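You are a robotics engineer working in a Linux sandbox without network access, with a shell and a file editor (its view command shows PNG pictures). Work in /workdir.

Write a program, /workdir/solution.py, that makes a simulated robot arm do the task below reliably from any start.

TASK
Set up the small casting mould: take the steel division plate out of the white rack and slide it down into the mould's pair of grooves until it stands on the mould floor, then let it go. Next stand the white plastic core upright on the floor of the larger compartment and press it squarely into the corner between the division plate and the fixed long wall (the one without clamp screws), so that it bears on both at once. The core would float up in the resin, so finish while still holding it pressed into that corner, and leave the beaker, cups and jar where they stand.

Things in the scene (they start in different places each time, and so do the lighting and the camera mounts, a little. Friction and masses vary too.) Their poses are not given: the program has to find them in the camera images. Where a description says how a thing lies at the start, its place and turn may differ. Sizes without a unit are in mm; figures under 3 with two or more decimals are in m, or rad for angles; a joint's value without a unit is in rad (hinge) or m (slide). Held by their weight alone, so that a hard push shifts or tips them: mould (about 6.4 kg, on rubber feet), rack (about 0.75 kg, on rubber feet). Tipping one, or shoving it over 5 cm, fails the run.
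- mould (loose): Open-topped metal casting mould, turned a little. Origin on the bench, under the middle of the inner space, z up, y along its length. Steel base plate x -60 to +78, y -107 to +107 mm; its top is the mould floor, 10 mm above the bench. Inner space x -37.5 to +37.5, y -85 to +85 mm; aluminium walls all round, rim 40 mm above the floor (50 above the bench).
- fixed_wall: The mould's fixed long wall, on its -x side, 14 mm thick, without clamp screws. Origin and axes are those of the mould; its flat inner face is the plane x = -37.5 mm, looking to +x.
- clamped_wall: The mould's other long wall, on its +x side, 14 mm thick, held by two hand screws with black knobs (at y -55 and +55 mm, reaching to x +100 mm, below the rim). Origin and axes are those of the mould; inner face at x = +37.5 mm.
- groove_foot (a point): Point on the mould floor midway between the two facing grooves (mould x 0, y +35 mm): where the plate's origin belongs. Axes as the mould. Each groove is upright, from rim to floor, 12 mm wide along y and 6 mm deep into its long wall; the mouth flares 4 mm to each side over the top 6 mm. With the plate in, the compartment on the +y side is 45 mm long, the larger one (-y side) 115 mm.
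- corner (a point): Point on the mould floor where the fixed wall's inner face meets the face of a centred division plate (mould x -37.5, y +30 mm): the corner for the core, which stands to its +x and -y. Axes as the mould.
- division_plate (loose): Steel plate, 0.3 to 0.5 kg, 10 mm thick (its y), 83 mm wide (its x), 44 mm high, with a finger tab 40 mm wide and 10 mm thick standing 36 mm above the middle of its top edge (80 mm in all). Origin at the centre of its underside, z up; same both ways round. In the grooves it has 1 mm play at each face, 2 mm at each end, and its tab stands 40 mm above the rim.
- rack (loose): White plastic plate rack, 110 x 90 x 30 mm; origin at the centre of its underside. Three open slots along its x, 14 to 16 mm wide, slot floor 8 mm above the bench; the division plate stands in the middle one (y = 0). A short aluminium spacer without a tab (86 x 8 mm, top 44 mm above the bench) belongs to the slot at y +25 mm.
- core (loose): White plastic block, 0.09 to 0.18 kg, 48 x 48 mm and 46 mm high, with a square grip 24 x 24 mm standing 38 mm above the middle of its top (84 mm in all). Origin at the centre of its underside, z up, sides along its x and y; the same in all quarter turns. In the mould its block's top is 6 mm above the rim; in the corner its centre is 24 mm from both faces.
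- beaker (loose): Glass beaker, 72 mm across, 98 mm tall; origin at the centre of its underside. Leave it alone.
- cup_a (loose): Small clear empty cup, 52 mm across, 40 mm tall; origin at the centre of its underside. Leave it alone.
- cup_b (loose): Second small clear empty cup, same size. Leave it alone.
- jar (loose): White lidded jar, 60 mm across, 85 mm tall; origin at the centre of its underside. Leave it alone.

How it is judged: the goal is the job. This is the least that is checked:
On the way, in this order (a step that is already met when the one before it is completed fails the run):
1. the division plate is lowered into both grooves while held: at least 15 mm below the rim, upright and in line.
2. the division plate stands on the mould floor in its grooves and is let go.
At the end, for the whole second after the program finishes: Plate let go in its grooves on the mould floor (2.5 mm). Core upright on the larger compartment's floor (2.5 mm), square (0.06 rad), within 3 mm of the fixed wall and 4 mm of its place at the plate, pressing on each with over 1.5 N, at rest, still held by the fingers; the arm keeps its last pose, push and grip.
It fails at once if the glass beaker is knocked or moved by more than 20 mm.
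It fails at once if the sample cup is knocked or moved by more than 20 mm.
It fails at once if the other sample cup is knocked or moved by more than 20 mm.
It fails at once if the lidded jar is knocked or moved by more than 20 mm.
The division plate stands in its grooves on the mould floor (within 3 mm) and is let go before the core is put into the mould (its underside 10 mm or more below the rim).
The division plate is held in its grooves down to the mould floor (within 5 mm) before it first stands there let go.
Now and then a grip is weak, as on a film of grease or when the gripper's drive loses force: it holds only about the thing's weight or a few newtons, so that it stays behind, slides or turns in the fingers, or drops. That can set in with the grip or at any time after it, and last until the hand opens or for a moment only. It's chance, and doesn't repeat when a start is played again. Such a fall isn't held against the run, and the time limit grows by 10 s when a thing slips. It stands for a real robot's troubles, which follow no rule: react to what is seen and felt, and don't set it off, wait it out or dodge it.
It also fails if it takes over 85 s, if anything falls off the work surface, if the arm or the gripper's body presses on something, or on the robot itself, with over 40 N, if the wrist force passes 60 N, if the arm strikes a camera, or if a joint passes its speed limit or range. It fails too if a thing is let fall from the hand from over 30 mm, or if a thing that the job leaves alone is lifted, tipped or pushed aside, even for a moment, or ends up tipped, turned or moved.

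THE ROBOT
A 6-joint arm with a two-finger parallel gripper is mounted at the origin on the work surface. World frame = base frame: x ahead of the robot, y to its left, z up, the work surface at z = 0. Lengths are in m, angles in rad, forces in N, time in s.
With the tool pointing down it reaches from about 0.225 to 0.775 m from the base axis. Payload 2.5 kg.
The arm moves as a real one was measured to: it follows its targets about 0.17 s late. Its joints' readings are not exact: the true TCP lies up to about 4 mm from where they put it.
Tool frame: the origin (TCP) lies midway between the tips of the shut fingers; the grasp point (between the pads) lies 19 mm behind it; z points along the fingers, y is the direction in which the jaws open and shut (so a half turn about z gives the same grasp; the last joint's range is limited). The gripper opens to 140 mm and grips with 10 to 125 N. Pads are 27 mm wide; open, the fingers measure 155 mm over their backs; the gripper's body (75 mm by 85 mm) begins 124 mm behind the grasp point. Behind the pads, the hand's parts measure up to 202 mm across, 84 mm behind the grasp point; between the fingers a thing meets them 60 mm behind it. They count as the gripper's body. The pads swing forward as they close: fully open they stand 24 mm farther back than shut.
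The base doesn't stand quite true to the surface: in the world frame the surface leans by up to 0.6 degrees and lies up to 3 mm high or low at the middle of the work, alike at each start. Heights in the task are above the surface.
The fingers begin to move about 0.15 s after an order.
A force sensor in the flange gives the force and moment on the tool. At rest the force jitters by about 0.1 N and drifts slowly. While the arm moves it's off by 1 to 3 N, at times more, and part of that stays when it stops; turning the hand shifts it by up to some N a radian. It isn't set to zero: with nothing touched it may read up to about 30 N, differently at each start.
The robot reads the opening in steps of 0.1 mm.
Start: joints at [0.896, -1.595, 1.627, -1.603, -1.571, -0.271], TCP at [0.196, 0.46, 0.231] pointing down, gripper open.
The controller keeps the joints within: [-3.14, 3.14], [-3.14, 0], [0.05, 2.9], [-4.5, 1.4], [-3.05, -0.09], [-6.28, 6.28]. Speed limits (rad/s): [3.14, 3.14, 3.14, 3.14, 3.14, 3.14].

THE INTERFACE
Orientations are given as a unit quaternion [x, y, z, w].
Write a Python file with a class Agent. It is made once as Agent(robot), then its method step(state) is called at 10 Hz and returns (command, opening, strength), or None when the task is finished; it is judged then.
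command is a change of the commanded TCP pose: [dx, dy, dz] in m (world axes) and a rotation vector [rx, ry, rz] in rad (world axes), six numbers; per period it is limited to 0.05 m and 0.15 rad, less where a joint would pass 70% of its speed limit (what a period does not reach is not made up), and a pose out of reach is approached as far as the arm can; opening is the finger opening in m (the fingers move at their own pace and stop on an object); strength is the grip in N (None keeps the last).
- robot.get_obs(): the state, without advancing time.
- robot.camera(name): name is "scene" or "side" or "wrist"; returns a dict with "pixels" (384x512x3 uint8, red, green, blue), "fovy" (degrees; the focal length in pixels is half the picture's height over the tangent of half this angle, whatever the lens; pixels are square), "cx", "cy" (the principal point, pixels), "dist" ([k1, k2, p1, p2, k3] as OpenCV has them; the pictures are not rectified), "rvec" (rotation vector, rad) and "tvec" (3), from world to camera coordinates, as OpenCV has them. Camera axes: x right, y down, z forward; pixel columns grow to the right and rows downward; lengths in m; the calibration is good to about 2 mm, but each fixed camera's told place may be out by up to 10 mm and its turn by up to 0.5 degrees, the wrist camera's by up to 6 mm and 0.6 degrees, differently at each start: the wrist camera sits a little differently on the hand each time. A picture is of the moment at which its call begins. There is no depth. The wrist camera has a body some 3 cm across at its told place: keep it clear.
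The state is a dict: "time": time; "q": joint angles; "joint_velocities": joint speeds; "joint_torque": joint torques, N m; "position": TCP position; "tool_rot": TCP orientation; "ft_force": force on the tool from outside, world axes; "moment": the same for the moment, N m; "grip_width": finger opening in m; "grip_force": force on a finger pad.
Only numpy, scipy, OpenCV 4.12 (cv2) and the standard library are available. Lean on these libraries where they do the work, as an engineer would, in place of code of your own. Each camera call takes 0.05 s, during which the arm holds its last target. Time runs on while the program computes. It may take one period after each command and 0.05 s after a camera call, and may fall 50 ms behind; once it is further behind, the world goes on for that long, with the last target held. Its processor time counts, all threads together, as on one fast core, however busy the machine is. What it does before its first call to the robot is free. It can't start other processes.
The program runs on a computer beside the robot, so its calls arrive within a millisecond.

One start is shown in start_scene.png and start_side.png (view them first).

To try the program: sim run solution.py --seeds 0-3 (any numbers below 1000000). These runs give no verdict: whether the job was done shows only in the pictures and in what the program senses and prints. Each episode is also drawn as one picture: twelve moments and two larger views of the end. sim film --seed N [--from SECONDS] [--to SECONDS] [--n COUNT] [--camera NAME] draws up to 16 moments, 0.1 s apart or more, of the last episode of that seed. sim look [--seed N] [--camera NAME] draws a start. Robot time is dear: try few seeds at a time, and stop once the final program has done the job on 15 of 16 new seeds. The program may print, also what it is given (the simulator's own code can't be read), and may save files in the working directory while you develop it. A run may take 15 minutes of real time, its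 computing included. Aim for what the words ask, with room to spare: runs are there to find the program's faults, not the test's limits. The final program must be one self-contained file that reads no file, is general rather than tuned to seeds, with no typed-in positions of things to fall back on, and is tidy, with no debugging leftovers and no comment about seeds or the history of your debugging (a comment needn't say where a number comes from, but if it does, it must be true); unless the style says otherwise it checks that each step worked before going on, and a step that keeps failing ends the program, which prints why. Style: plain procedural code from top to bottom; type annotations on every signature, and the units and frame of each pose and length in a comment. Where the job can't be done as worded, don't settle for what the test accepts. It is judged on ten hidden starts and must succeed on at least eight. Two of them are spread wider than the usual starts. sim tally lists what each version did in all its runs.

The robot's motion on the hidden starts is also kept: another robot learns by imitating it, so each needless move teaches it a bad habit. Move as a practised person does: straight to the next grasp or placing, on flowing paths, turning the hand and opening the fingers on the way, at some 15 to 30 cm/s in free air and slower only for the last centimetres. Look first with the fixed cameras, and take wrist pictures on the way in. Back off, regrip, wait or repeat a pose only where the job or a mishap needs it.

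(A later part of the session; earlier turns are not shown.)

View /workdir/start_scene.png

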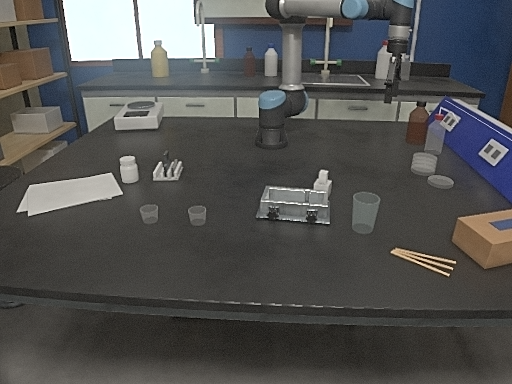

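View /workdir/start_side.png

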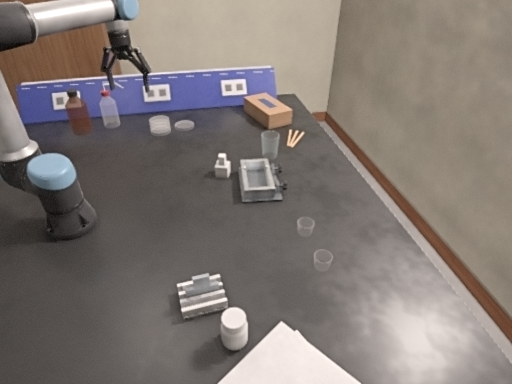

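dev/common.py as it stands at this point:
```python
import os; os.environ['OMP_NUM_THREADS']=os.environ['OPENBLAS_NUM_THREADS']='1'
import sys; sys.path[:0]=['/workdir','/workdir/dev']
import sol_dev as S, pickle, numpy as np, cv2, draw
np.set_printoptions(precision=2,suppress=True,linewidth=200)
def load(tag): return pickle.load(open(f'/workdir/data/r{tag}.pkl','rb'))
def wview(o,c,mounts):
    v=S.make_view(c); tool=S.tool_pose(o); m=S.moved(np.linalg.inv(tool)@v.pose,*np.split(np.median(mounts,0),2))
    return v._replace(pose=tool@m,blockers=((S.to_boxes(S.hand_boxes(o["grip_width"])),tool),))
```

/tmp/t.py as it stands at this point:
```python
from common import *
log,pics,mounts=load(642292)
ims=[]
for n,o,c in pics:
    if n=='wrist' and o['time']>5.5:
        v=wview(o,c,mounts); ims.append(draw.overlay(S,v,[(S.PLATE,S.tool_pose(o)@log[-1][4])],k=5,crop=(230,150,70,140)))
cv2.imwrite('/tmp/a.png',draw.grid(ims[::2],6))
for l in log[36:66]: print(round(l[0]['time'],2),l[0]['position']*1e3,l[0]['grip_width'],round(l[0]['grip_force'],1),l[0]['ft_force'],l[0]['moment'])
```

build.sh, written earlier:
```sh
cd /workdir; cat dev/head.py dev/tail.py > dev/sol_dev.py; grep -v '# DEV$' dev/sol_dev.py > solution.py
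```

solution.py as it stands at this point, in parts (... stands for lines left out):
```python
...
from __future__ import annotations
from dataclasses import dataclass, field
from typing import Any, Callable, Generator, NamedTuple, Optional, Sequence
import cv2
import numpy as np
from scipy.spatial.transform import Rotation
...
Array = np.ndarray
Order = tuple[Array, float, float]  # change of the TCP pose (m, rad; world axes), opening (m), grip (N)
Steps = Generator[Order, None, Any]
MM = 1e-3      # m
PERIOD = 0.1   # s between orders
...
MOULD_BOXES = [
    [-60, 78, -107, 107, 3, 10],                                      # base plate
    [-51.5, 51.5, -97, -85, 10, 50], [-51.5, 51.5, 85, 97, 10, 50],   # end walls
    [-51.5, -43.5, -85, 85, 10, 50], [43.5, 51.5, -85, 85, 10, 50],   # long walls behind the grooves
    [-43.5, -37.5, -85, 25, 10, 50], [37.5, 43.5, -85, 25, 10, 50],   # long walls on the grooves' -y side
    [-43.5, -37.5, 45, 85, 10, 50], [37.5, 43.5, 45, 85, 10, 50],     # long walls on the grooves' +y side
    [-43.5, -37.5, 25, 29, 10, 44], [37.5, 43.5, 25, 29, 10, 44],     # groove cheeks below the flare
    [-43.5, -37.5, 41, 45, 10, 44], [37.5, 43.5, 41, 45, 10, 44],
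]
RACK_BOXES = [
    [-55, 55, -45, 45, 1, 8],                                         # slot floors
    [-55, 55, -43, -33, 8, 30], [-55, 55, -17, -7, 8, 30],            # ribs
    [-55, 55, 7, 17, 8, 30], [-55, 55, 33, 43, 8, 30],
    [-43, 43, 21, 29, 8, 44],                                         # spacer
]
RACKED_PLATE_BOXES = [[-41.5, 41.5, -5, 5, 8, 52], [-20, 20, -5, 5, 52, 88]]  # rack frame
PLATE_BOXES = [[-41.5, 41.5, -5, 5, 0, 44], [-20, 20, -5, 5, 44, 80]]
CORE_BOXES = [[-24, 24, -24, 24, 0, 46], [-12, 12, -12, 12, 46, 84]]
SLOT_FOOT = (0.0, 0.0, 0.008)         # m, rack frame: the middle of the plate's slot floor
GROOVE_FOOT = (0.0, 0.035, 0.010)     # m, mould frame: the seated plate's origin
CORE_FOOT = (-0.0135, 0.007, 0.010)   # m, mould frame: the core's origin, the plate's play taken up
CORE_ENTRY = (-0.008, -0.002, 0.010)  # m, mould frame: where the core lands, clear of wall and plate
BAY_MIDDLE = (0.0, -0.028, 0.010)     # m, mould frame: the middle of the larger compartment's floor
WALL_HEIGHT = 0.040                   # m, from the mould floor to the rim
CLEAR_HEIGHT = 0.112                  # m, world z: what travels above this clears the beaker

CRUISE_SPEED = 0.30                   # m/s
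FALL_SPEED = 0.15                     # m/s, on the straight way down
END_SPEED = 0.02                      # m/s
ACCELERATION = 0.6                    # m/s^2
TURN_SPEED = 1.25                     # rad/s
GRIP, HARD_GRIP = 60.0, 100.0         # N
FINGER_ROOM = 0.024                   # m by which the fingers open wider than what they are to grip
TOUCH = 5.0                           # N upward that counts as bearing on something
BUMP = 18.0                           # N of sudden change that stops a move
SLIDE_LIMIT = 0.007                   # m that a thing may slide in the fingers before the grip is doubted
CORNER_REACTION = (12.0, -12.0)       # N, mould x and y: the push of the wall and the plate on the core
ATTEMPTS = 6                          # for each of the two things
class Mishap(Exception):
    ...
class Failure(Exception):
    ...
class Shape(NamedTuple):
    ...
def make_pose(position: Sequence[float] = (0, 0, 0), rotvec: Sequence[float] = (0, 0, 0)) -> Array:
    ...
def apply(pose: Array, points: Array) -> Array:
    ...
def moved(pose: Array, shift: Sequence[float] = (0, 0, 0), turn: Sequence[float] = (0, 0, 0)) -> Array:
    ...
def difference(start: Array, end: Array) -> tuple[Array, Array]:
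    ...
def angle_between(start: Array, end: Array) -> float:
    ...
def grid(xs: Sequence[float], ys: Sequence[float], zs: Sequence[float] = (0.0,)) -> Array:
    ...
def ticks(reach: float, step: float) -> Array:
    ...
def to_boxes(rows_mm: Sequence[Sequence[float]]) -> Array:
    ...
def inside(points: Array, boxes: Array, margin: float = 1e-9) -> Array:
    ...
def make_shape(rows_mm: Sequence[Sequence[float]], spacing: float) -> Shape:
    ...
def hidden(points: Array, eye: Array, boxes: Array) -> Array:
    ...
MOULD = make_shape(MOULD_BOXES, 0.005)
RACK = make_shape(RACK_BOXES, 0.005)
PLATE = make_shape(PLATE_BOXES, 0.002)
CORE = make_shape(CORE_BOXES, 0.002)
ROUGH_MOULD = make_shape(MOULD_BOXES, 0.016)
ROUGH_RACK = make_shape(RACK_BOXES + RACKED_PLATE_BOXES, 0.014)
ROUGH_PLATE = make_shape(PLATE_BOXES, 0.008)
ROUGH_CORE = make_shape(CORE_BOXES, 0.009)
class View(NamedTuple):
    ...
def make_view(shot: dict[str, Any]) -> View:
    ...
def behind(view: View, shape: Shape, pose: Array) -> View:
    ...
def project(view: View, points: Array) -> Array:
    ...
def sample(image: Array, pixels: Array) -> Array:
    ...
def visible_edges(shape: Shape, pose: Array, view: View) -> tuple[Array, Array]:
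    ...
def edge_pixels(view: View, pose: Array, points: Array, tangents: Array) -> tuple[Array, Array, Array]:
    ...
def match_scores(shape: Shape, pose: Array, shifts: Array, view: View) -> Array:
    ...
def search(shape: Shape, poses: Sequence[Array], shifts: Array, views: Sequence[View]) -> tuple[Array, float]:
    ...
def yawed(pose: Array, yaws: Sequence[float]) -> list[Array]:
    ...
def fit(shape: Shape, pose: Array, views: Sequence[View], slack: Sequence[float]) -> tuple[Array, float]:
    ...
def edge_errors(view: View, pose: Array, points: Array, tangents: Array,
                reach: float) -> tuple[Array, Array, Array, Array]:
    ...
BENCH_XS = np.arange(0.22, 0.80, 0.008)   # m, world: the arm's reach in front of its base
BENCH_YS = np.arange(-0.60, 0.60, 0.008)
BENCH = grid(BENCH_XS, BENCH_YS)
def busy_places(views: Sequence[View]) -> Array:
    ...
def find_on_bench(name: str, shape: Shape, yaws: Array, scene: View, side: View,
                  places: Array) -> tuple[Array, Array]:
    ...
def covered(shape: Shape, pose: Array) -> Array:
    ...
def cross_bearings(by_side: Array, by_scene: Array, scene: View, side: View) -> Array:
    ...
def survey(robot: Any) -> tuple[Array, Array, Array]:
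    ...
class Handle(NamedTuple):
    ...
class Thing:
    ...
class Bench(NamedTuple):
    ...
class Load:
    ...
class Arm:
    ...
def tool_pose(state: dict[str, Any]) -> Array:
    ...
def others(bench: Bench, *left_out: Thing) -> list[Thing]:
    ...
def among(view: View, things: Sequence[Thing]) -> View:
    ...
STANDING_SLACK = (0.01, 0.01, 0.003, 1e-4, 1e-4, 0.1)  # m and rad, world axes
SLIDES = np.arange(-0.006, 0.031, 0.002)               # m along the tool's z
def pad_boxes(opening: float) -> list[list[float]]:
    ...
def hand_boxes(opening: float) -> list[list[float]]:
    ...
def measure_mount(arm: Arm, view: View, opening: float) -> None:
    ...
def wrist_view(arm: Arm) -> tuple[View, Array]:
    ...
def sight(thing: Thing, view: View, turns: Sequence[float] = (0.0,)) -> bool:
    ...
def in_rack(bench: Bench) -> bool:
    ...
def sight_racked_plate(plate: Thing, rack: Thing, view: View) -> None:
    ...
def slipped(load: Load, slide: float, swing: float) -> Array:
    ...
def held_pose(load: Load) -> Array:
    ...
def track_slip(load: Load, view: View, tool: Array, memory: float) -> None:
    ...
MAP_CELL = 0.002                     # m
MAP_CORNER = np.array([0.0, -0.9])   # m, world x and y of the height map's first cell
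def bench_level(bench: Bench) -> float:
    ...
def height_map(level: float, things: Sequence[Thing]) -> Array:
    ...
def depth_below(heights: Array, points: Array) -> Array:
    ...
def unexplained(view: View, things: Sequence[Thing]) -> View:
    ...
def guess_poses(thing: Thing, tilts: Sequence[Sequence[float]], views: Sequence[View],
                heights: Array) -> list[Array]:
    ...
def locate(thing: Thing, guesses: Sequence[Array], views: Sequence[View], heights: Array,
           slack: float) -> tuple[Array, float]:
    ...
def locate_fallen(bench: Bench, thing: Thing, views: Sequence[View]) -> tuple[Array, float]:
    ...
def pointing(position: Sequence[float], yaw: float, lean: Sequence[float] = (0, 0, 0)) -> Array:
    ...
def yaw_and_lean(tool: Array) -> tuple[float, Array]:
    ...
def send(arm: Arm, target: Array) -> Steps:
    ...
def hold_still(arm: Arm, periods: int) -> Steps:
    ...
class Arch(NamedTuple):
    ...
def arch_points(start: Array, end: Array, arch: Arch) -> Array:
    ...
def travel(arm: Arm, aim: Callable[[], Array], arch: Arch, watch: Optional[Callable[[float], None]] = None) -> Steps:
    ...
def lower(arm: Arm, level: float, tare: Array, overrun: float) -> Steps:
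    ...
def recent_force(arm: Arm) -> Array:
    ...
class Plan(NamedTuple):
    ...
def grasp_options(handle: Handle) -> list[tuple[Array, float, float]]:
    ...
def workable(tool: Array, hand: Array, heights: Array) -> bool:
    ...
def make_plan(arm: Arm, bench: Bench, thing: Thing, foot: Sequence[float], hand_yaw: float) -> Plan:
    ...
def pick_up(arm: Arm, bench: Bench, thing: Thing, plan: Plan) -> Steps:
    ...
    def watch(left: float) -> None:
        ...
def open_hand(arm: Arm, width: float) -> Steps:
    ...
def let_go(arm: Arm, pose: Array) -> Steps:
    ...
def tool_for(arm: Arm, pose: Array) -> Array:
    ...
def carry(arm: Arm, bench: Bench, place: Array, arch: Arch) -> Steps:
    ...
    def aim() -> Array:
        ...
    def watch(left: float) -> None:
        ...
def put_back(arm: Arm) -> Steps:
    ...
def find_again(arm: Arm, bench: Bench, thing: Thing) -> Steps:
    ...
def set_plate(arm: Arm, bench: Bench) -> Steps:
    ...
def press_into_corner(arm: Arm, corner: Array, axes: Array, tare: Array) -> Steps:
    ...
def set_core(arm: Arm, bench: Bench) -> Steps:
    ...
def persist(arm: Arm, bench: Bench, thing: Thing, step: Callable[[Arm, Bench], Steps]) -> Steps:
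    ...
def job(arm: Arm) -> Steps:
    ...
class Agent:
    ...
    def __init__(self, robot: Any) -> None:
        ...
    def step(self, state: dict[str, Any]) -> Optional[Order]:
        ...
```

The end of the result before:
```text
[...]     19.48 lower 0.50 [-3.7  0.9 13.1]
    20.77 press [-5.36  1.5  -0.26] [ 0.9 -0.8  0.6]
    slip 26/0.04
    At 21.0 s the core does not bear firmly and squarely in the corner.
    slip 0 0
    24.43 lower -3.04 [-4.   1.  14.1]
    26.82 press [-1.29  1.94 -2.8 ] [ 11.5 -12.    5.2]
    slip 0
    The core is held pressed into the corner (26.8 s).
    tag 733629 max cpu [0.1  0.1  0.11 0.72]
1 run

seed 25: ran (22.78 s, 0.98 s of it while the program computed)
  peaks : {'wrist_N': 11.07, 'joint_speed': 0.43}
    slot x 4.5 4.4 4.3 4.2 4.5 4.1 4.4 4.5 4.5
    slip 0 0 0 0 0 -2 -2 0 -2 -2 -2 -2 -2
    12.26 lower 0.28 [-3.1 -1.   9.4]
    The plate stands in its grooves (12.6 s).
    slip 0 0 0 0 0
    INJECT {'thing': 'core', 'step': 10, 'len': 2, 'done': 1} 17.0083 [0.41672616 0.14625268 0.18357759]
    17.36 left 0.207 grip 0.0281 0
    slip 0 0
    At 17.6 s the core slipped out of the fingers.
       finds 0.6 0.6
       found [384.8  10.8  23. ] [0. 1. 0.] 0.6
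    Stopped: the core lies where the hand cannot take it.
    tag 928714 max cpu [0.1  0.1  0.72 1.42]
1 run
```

```bash
cd /workdir; cat > dev/t.py <<'E'
from common import *
from sol_dev import *
b=pickle.load(open('data/b928714.pkl','rb')); print({k:v[:3,3] for k,v in b.items()}, b['core'][:3,2], b['mould'][:2,0])
B=Bench(Thing("mould", MOULD, ROUGH_MOULD, b['mould']),Thing("rack", RACK, ROUGH_RACK, b['rack']),Thing("plate", PLATE, ROUGH_PLATE, b['plate'], Handle(0.047, 0.040, 0.010, 2)),Thing("core", CORE, ROUGH_CORE, b['core'], Handle(0.052, 0.024, 0.024, 4)))
H=height_map(bench_level(B),others(B,B.core)); hand=make_shape(hand_boxes(.048),.006).points
for g,w,sl in grasp_options(B.core.handle):
    t=B.core.pose@g
    if -t[2,2]>.3: print(round(sl,2),round(-t[2,2],2),round(np.linalg.norm((t[:3,3]-.344*t[:3,2])[:2]),3),depth_below(H,apply(t,hand)[None])*1e3)
E
python3 dev/t.py; ls -t pics | head -1
```

```text
{'mould': array([ 0.52, -0.07, -0.  ]), 'rack': array([ 0.47, -0.41, -0.  ]), 'plate': array([ 0.52, -0.04,  0.01]), 'core': array([0.38, 0.01, 0.02])} [-0.92  0.4   0.  ] [ 0.99 -0.11]
0.5 0.48 0.165 [-16.87]
0.5 0.48 0.165 [-16.87]
0.79 0.71 0.17 [-17.26]
0.79 0.71 0.17 [-17.26]
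1.05 0.87 0.2 [-17.54]
1.05 0.87 0.2 [-17.54]
film_71_25.png
```

```bash
cd /workdir; cat > dev/t.py <<'E'
from common import *
from sol_dev import *
log,_,_=load(733629); log=[l for l in log if l[0]['time']<21]
T=np.array([l[0]['time'] for l in log]); P=np.array([l[0]['position'] for l in log]); v=np.r_[0,np.linalg.norm(np.diff(P,axis=0),axis=1)/np.diff(T)]
yaw=np.array([yaw_and_lean(tool_pose(l[0]))[0] for l in log]); w=np.array([l[0]['grip_width'] for l in log])
im=np.full((900,1500,3),255,np.uint8)
def pl(x,y,c): cv2.polylines(im,[np.c_[x,y].astype(np.int32)],False,c,2,cv2.LINE_AA)
for k in (0,.1,.2,.3): cv2.line(im,(0,int(440-k*1300)),(1500,int(440-k*1300)),(220,220,220))
pl(T*70,440-v*1300,(0,0,255)); pl(T*70,440-P[:,2]*1300,(255,0,0)); pl(T*70,440-w*1300,(0,160,0)); pl(T*70,220-yaw*100,(0,0,0))
pl(750+P[:,1]*1500,890-P[:,2]*1500,(255,0,0))
cv2.imwrite('/tmp/a.png',im)
E
python3 dev/t.py
```

View /tmp/a.png

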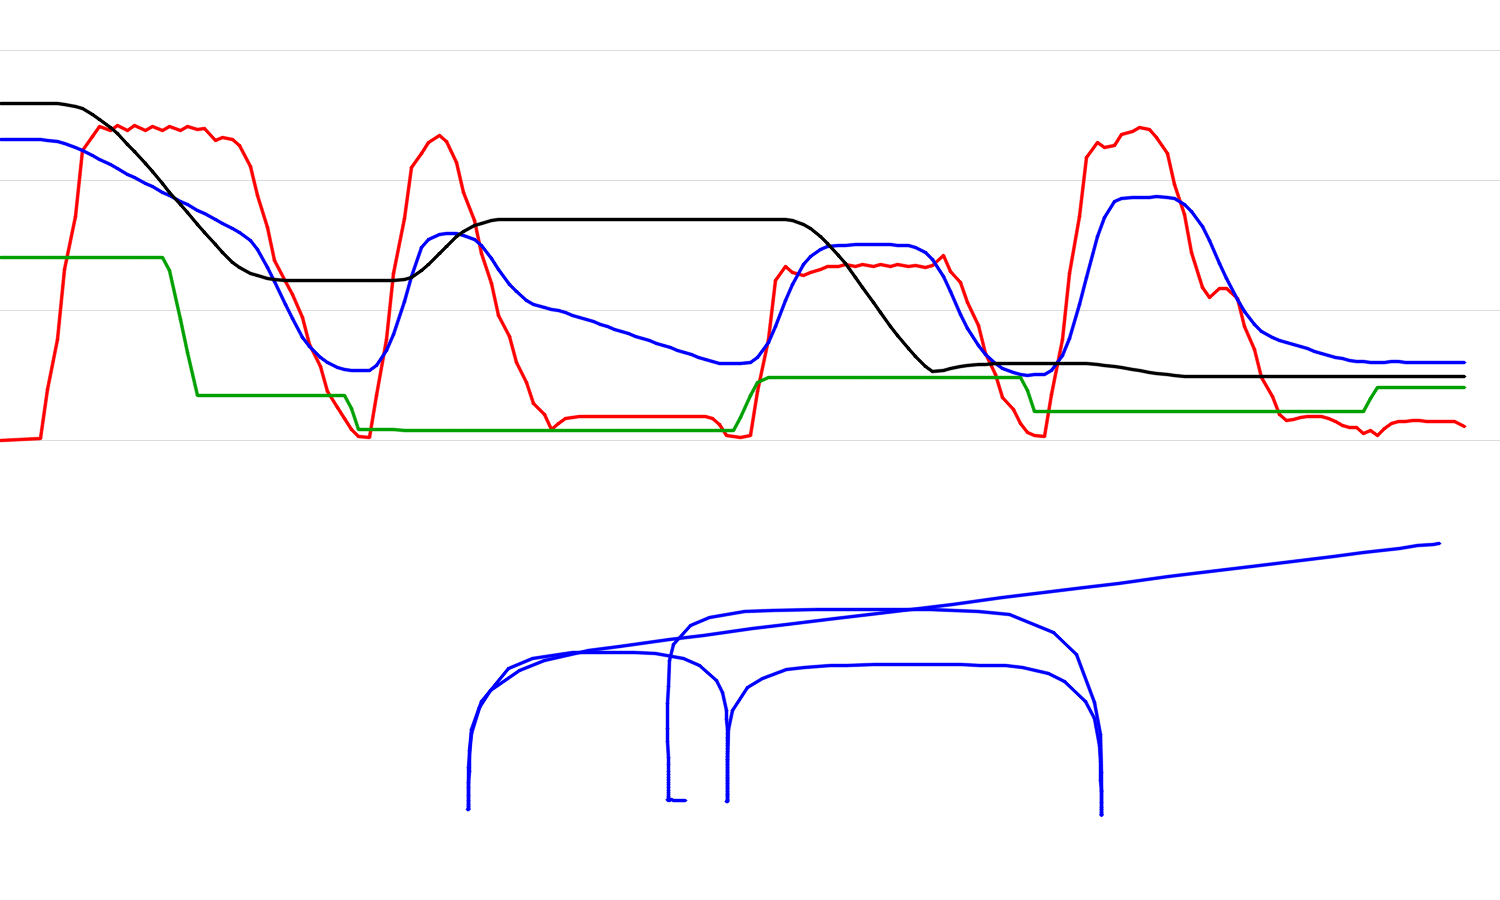

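```bash
cd /workdir; sed -i 's/TURN_SPEED = 1.25 /TURN_SPEED = 1.35 /' dev/head.py; sh dev/build.sh; sim run solution.py --seeds 200-207 | sed 's/(forces.*limit)//' | tee data/final1.txt
```

```text
seed 200: ran (23.57 s, 0.72 s of it while the program computed)
  peaks : {'wrist_N': 20.48, 'joint_speed': 0.43}
  printed:
    The plate stands in its grooves (10.0 s).
    The core is held pressed into the corner (22.2 s).
seed 201: ran (21.52 s, 0.53 s of it while the program computed)
  peaks : {'wrist_N': 17.53, 'joint_speed': 0.37}
  printed:
    The plate stands in its grooves (10.0 s).
    The core is held pressed into the corner (20.2 s).
seed 202: ran (23.72 s, 0.57 s of it while the program computed)
  peaks : {'wrist_N': 17.18, 'joint_speed': 0.47}
  printed:
    The plate stands in its grooves (12.7 s).
    The core is held pressed into the corner (22.4 s).
seed 203: ran (22.63 s, 0.78 s of it while the program computed)
  peaks : {'wrist_N': 17.48, 'joint_speed': 0.28}
  printed:
    The plate stands in its grooves (10.1 s).
    The core is held pressed into the corner (21.3 s).
seed 204: ran (22.7 s, 0.45 s of it while the program computed)
  peaks : {'wrist_N': 18.21, 'joint_speed': 0.31}
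  printed:
    The plate stands in its grooves (10.1 s).
    The core is held pressed into the corner (21.4 s).
seed 205: ran (22.5 s, 0.5 s of it while the program computed)
  peaks : {'wrist_N': 16.36, 'joint_speed': 0.37}
  printed:
    The plate stands in its grooves (10.4 s).
    The core is held pressed into the corner (21.1 s).
seed 206: ran (26.07 s, 0.42 s of it while the program computed)
  peaks : {'wrist_N': 17.77, 'joint_speed': 0.48}
  printed:
    At 6.6 s the plate is slipping in the fingers.
    At 6.8 s the plate slipped out of the fingers.
    The plate stands in its grooves (14.8 s).
    The core is held pressed into the corner (24.7 s).
seed 207: ran (23.79 s, 0.54 s of it while the program computed)
  peaks : {'wrist_N': 17.12, 'joint_speed': 0.26}
  printed:
    The plate stands in its grooves (11.8 s).
    The core is held pressed into the corner (22.4 s).
seed 200 drawn, picture: /workdir/pics/film_79_200.png
seed 201 drawn, picture: /workdir/pics/film_79_201.png
seed 202 drawn, picture: /workdir/pics/film_79_202.png
seed 203 drawn, picture: /workdir/pics/film_79_203.png
seed 204 drawn, picture: /workdir/pics/film_79_204.png
seed 205 drawn, picture: /workdir/pics/film_79_205.png
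seed 206 drawn, picture: /workdir/pics/film_79_206.png
seed 207 drawn, picture: /workdir/pics/film_79_207.png
8 run
```

```bash
cd /workdir; sim run solution.py --seeds 208-215 | sed 's/(forces.*limit)//' | tee data/final2.txt | grep -v -E "drawn|printed"
cat > dev/ends.py <<'E'
import cv2,glob,numpy as np,draw
a=[];b=[]
for s in range(200,216):
    im=cv2.imread(glob.glob(f'pics/film_*_{s}.png')[0])
    w=cv2.resize(im[740:1060,150:450],None,fx=1.6,fy=1.2,interpolation=cv2.INTER_CUBIC); cv2.putText(w,str(s),(5,25),0,.8,(0,255,255),2); a.append(w)
    p=cv2.resize(np.hstack([im[50:170,30:280],im[500:620,930:1180]]),None,fx=2,fy=1.6,interpolation=cv2.INTER_CUBIC); cv2.putText(p,str(s),(5,25),0,.8,(0,255,255),2); b.append(p)
cv2.imwrite('/tmp/a.png',draw.grid(a,4)); cv2.imwrite('/tmp/b.png',draw.grid(b,2))
E
python3 dev/ends.py
```

View /tmp/a.png

View /tmp/b.png

```text
seed 208: ran (24.32 s, 0.42 s of it while the program computed)
  peaks : {'wrist_N': 17.33, 'joint_speed': 0.3}
    The plate stands in its grooves (12.9 s).
    The core is held pressed into the corner (23.0 s).
seed 209: ran (23.02 s, 0.42 s of it while the program computed)
  peaks : {'wrist_N': 18.0, 'joint_speed': 0.51}
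    The plate stands in its grooves (11.6 s).
    The core is held pressed into the corner (21.7 s).
seed 210: ran (24.39 s, 0.39 s of it while the program computed)
  peaks : {'wrist_N': 16.25, 'joint_speed': 0.44}
    The plate stands in its grooves (12.7 s).
    The core is held pressed into the corner (23.0 s).
seed 211: ran (21.08 s, 0.53 s of it while the program computed)
  peaks : {'wrist_N': 17.12, 'joint_speed': 0.51}
    The plate stands in its grooves (10.4 s).
    The core is held pressed into the corner (19.7 s).
seed 212: ran (24.8 s, 0.45 s of it while the program computed)
  peaks : {'wrist_N': 19.39, 'joint_speed': 0.37}
    The plate stands in its grooves (12.6 s).
    The core is held pressed into the corner (23.4 s).
seed 213: ran (22.24 s, 0.49 s of it while the program computed)
  peaks : {'wrist_N': 17.32, 'joint_speed': 0.5}
    The plate stands in its grooves (10.6 s).
    The core is held pressed into the corner (20.9 s).
seed 214: ran (23.54 s, 0.44 s of it while the program computed)
  peaks : {'wrist_N': 19.3, 'joint_speed': 0.3}
    The plate stands in its grooves (11.7 s).
    The core is held pressed into the corner (22.2 s).
seed 215: ran (21.17 s, 0.38 s of it while the program computed)
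  peaks : {'wrist_N': 17.04, 'joint_speed': 0.48}
    The plate stands in its grooves (9.8 s).
    The core is held pressed into the corner (19.8 s).
8 run
```

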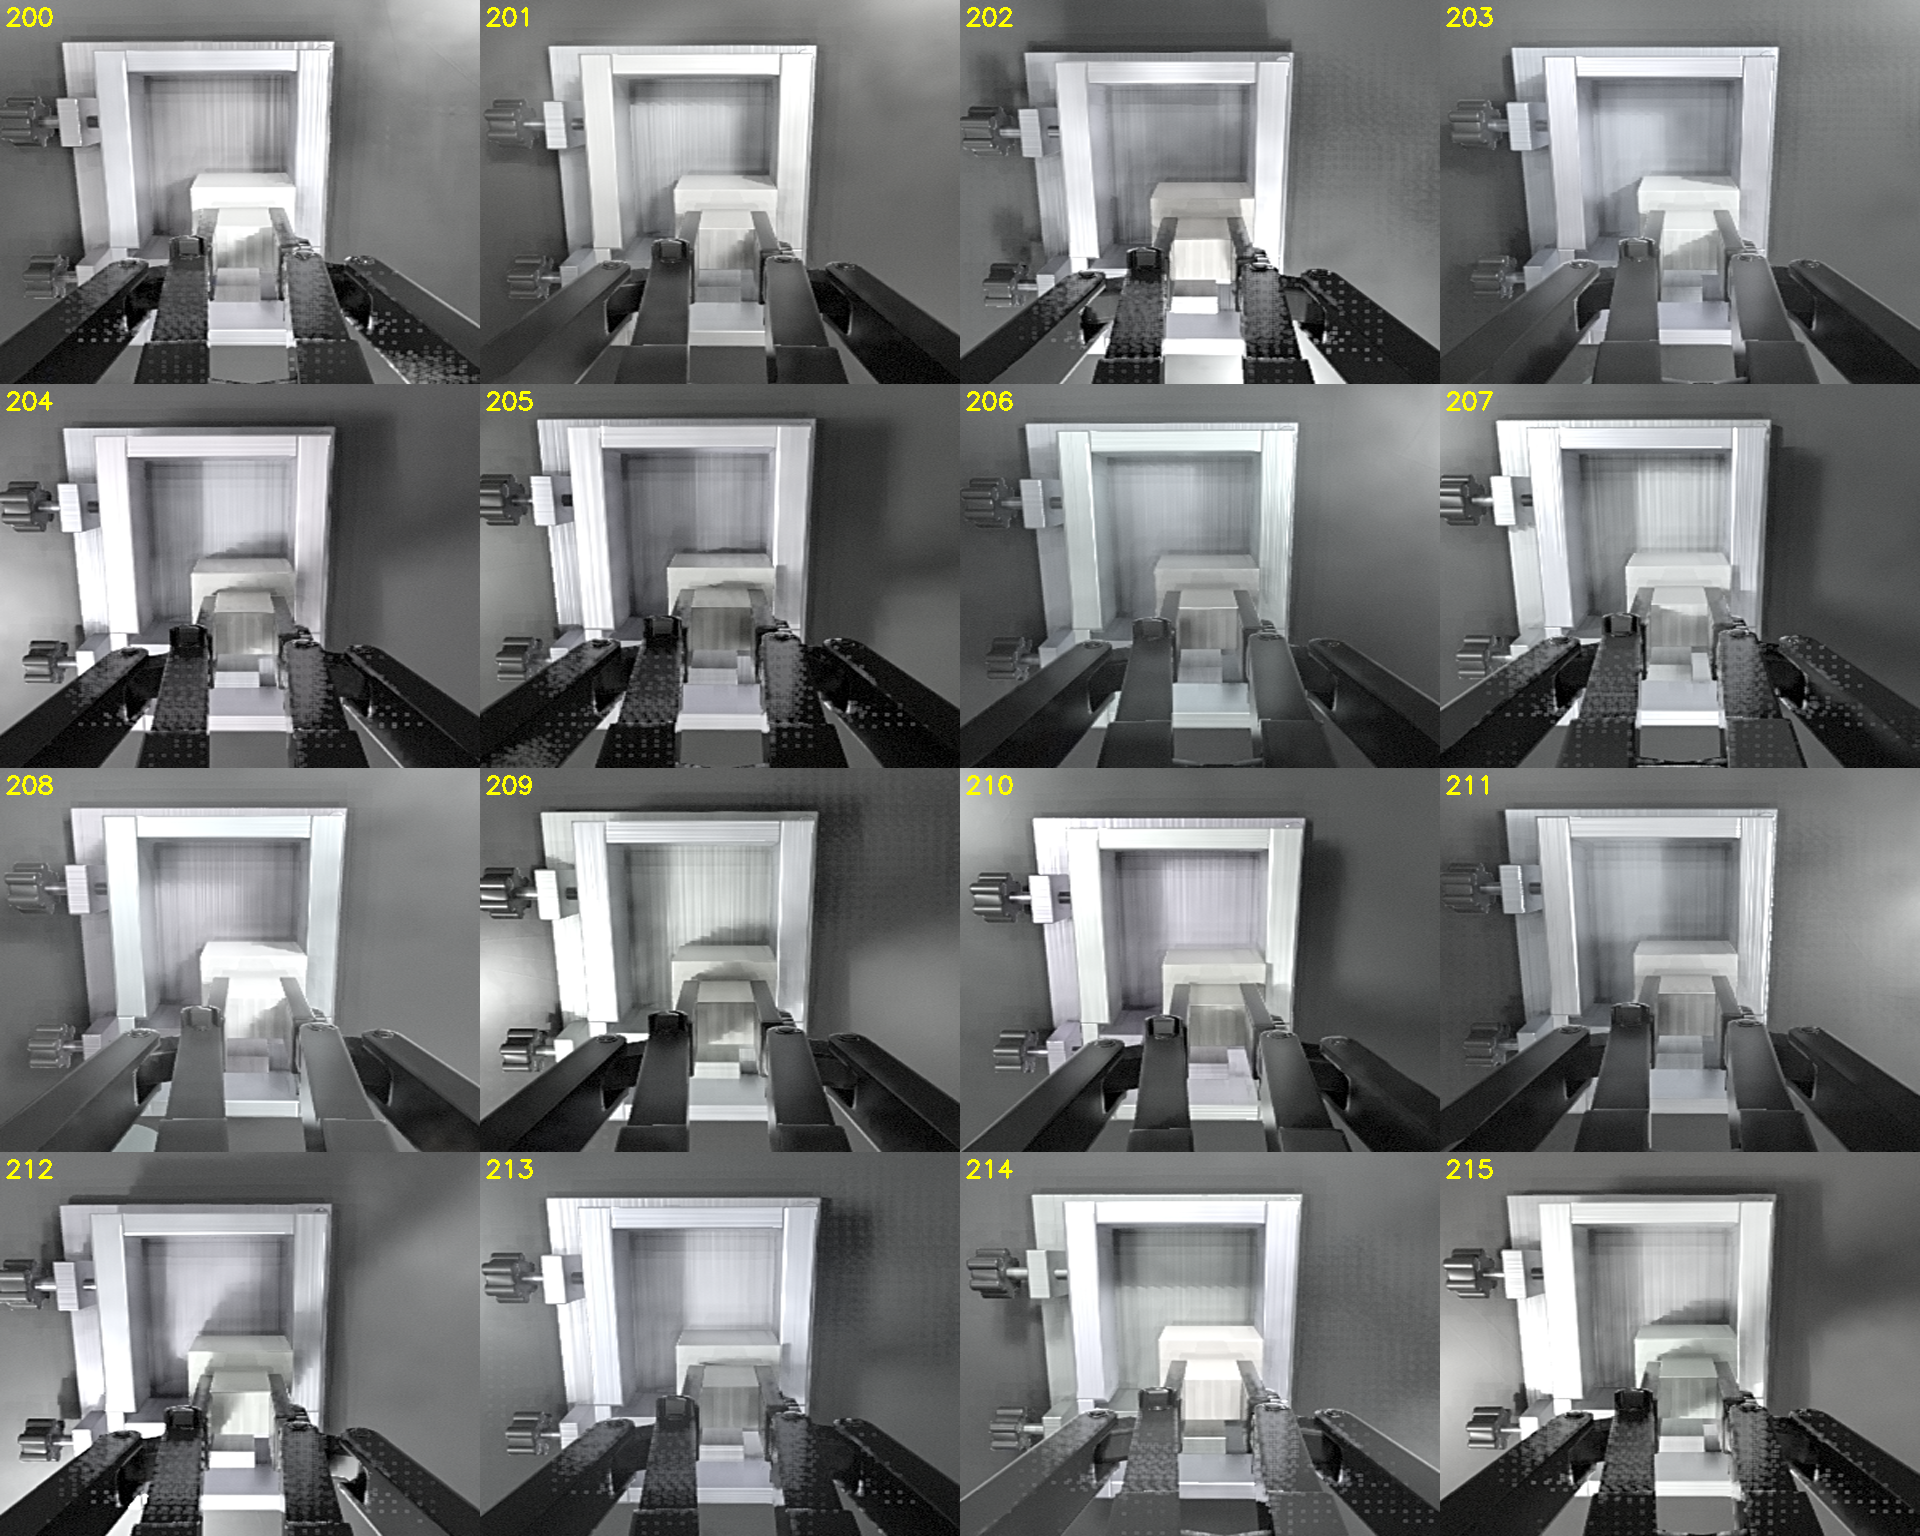

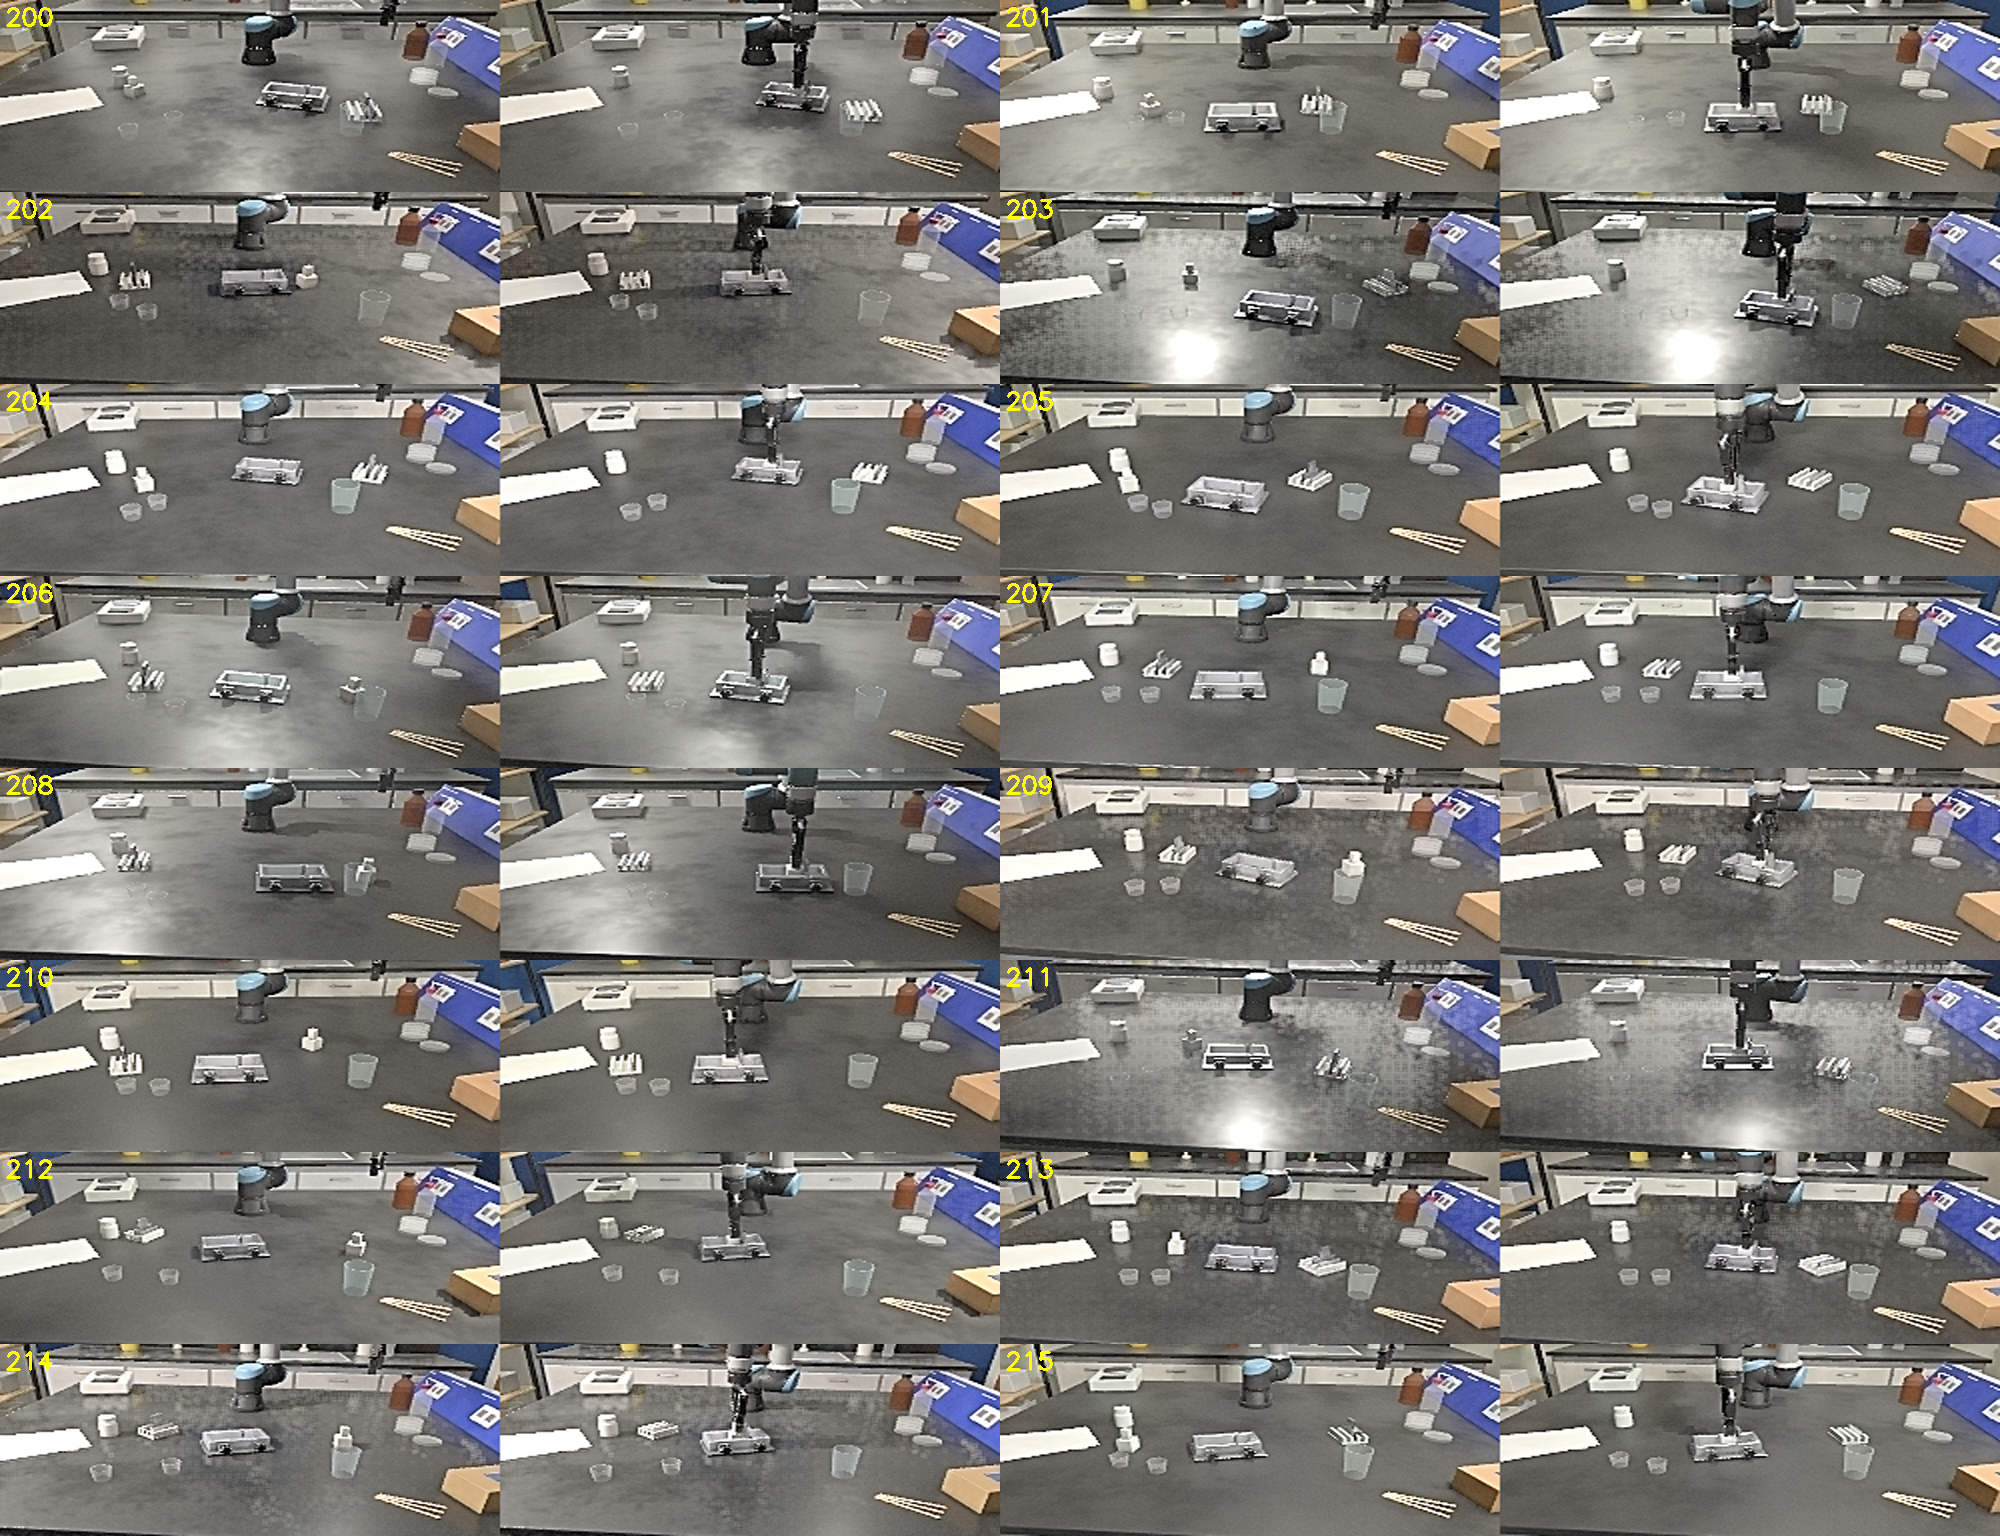

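```bash
cd /workdir; python3 - <<'E'
import ast
src=open('solution.py').read(); t=ast.parse(src)
print('unannotated:',[f.name for f in ast.walk(t) if isinstance(f,ast.FunctionDef) and (f.returns is None or any(a.annotation is None and a.arg!='self' for a in f.args.args))])
names=[n.id for n in ast.walk(t) if isinstance(n,ast.Name) and isinstance(n.ctx,ast.Load)]
print('unused:',[f.name for f in t.body if isinstance(f,(ast.FunctionDef,ast.ClassDef)) and f.name not in names])
E
grep -nE "open\(|DEV|seed|print\(" solution.py; sim tally
```

```text
unannotated: []
unused: ['Agent']
1014:    print(f"The plate stands in its grooves ({arm.state['time']:.1f} s).")
1069:    print(f"The core is held pressed into the corner ({arm.state['time']:.1f} s).")
1083:            print(f"At {arm.state['time']:.1f} s {mishap}.")
1112:            print(f"Stopped: {failure}.")
version 1, dev/probe0.py: 2 runs, on seeds 0-1; peak wrist force 0 N, highest fall 0 mm, largest shift of a thing to be left alone 0 mm
version 2, dev/probe0.py: 34 runs, on seeds 2-11,100-123; peak wrist force 0 N, highest fall 0 mm, largest shift of a thing to be left alone 0 mm
version 3, dev/probe1.py: 1 runs, on seeds 0; peak wrist force 2 N, highest fall 0 mm, largest shift of a thing to be left alone 0 mm
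version 4, dev/rec.py: 8 runs, on seeds 0-7; peak wrist force 45 N, highest fall 0 mm, largest shift of a thing to be left alone 0 mm
version 5, dev/rec.py: 8 runs, on seeds 3-4,7-9; peak wrist force 63 N, highest fall 91 mm, largest shift of a thing to be left alone 4 mm
version 6, dev/rec.py: 10 runs, on seeds 10-19; peak wrist force 38 N, highest fall 32 mm, largest shift of a thing to be left alone 0 mm
version 7, dev/rec.py: 8 runs, on seeds 20-25; peak wrist force 63 N, highest fall 92 mm, largest shift of a thing to be left alone 0 mm
version 8, solution.py as it stands: 16 runs, on seeds 200-215; peak wrist force 20 N, highest fall 0 mm, largest shift of a thing to be left alone 0 mm
```

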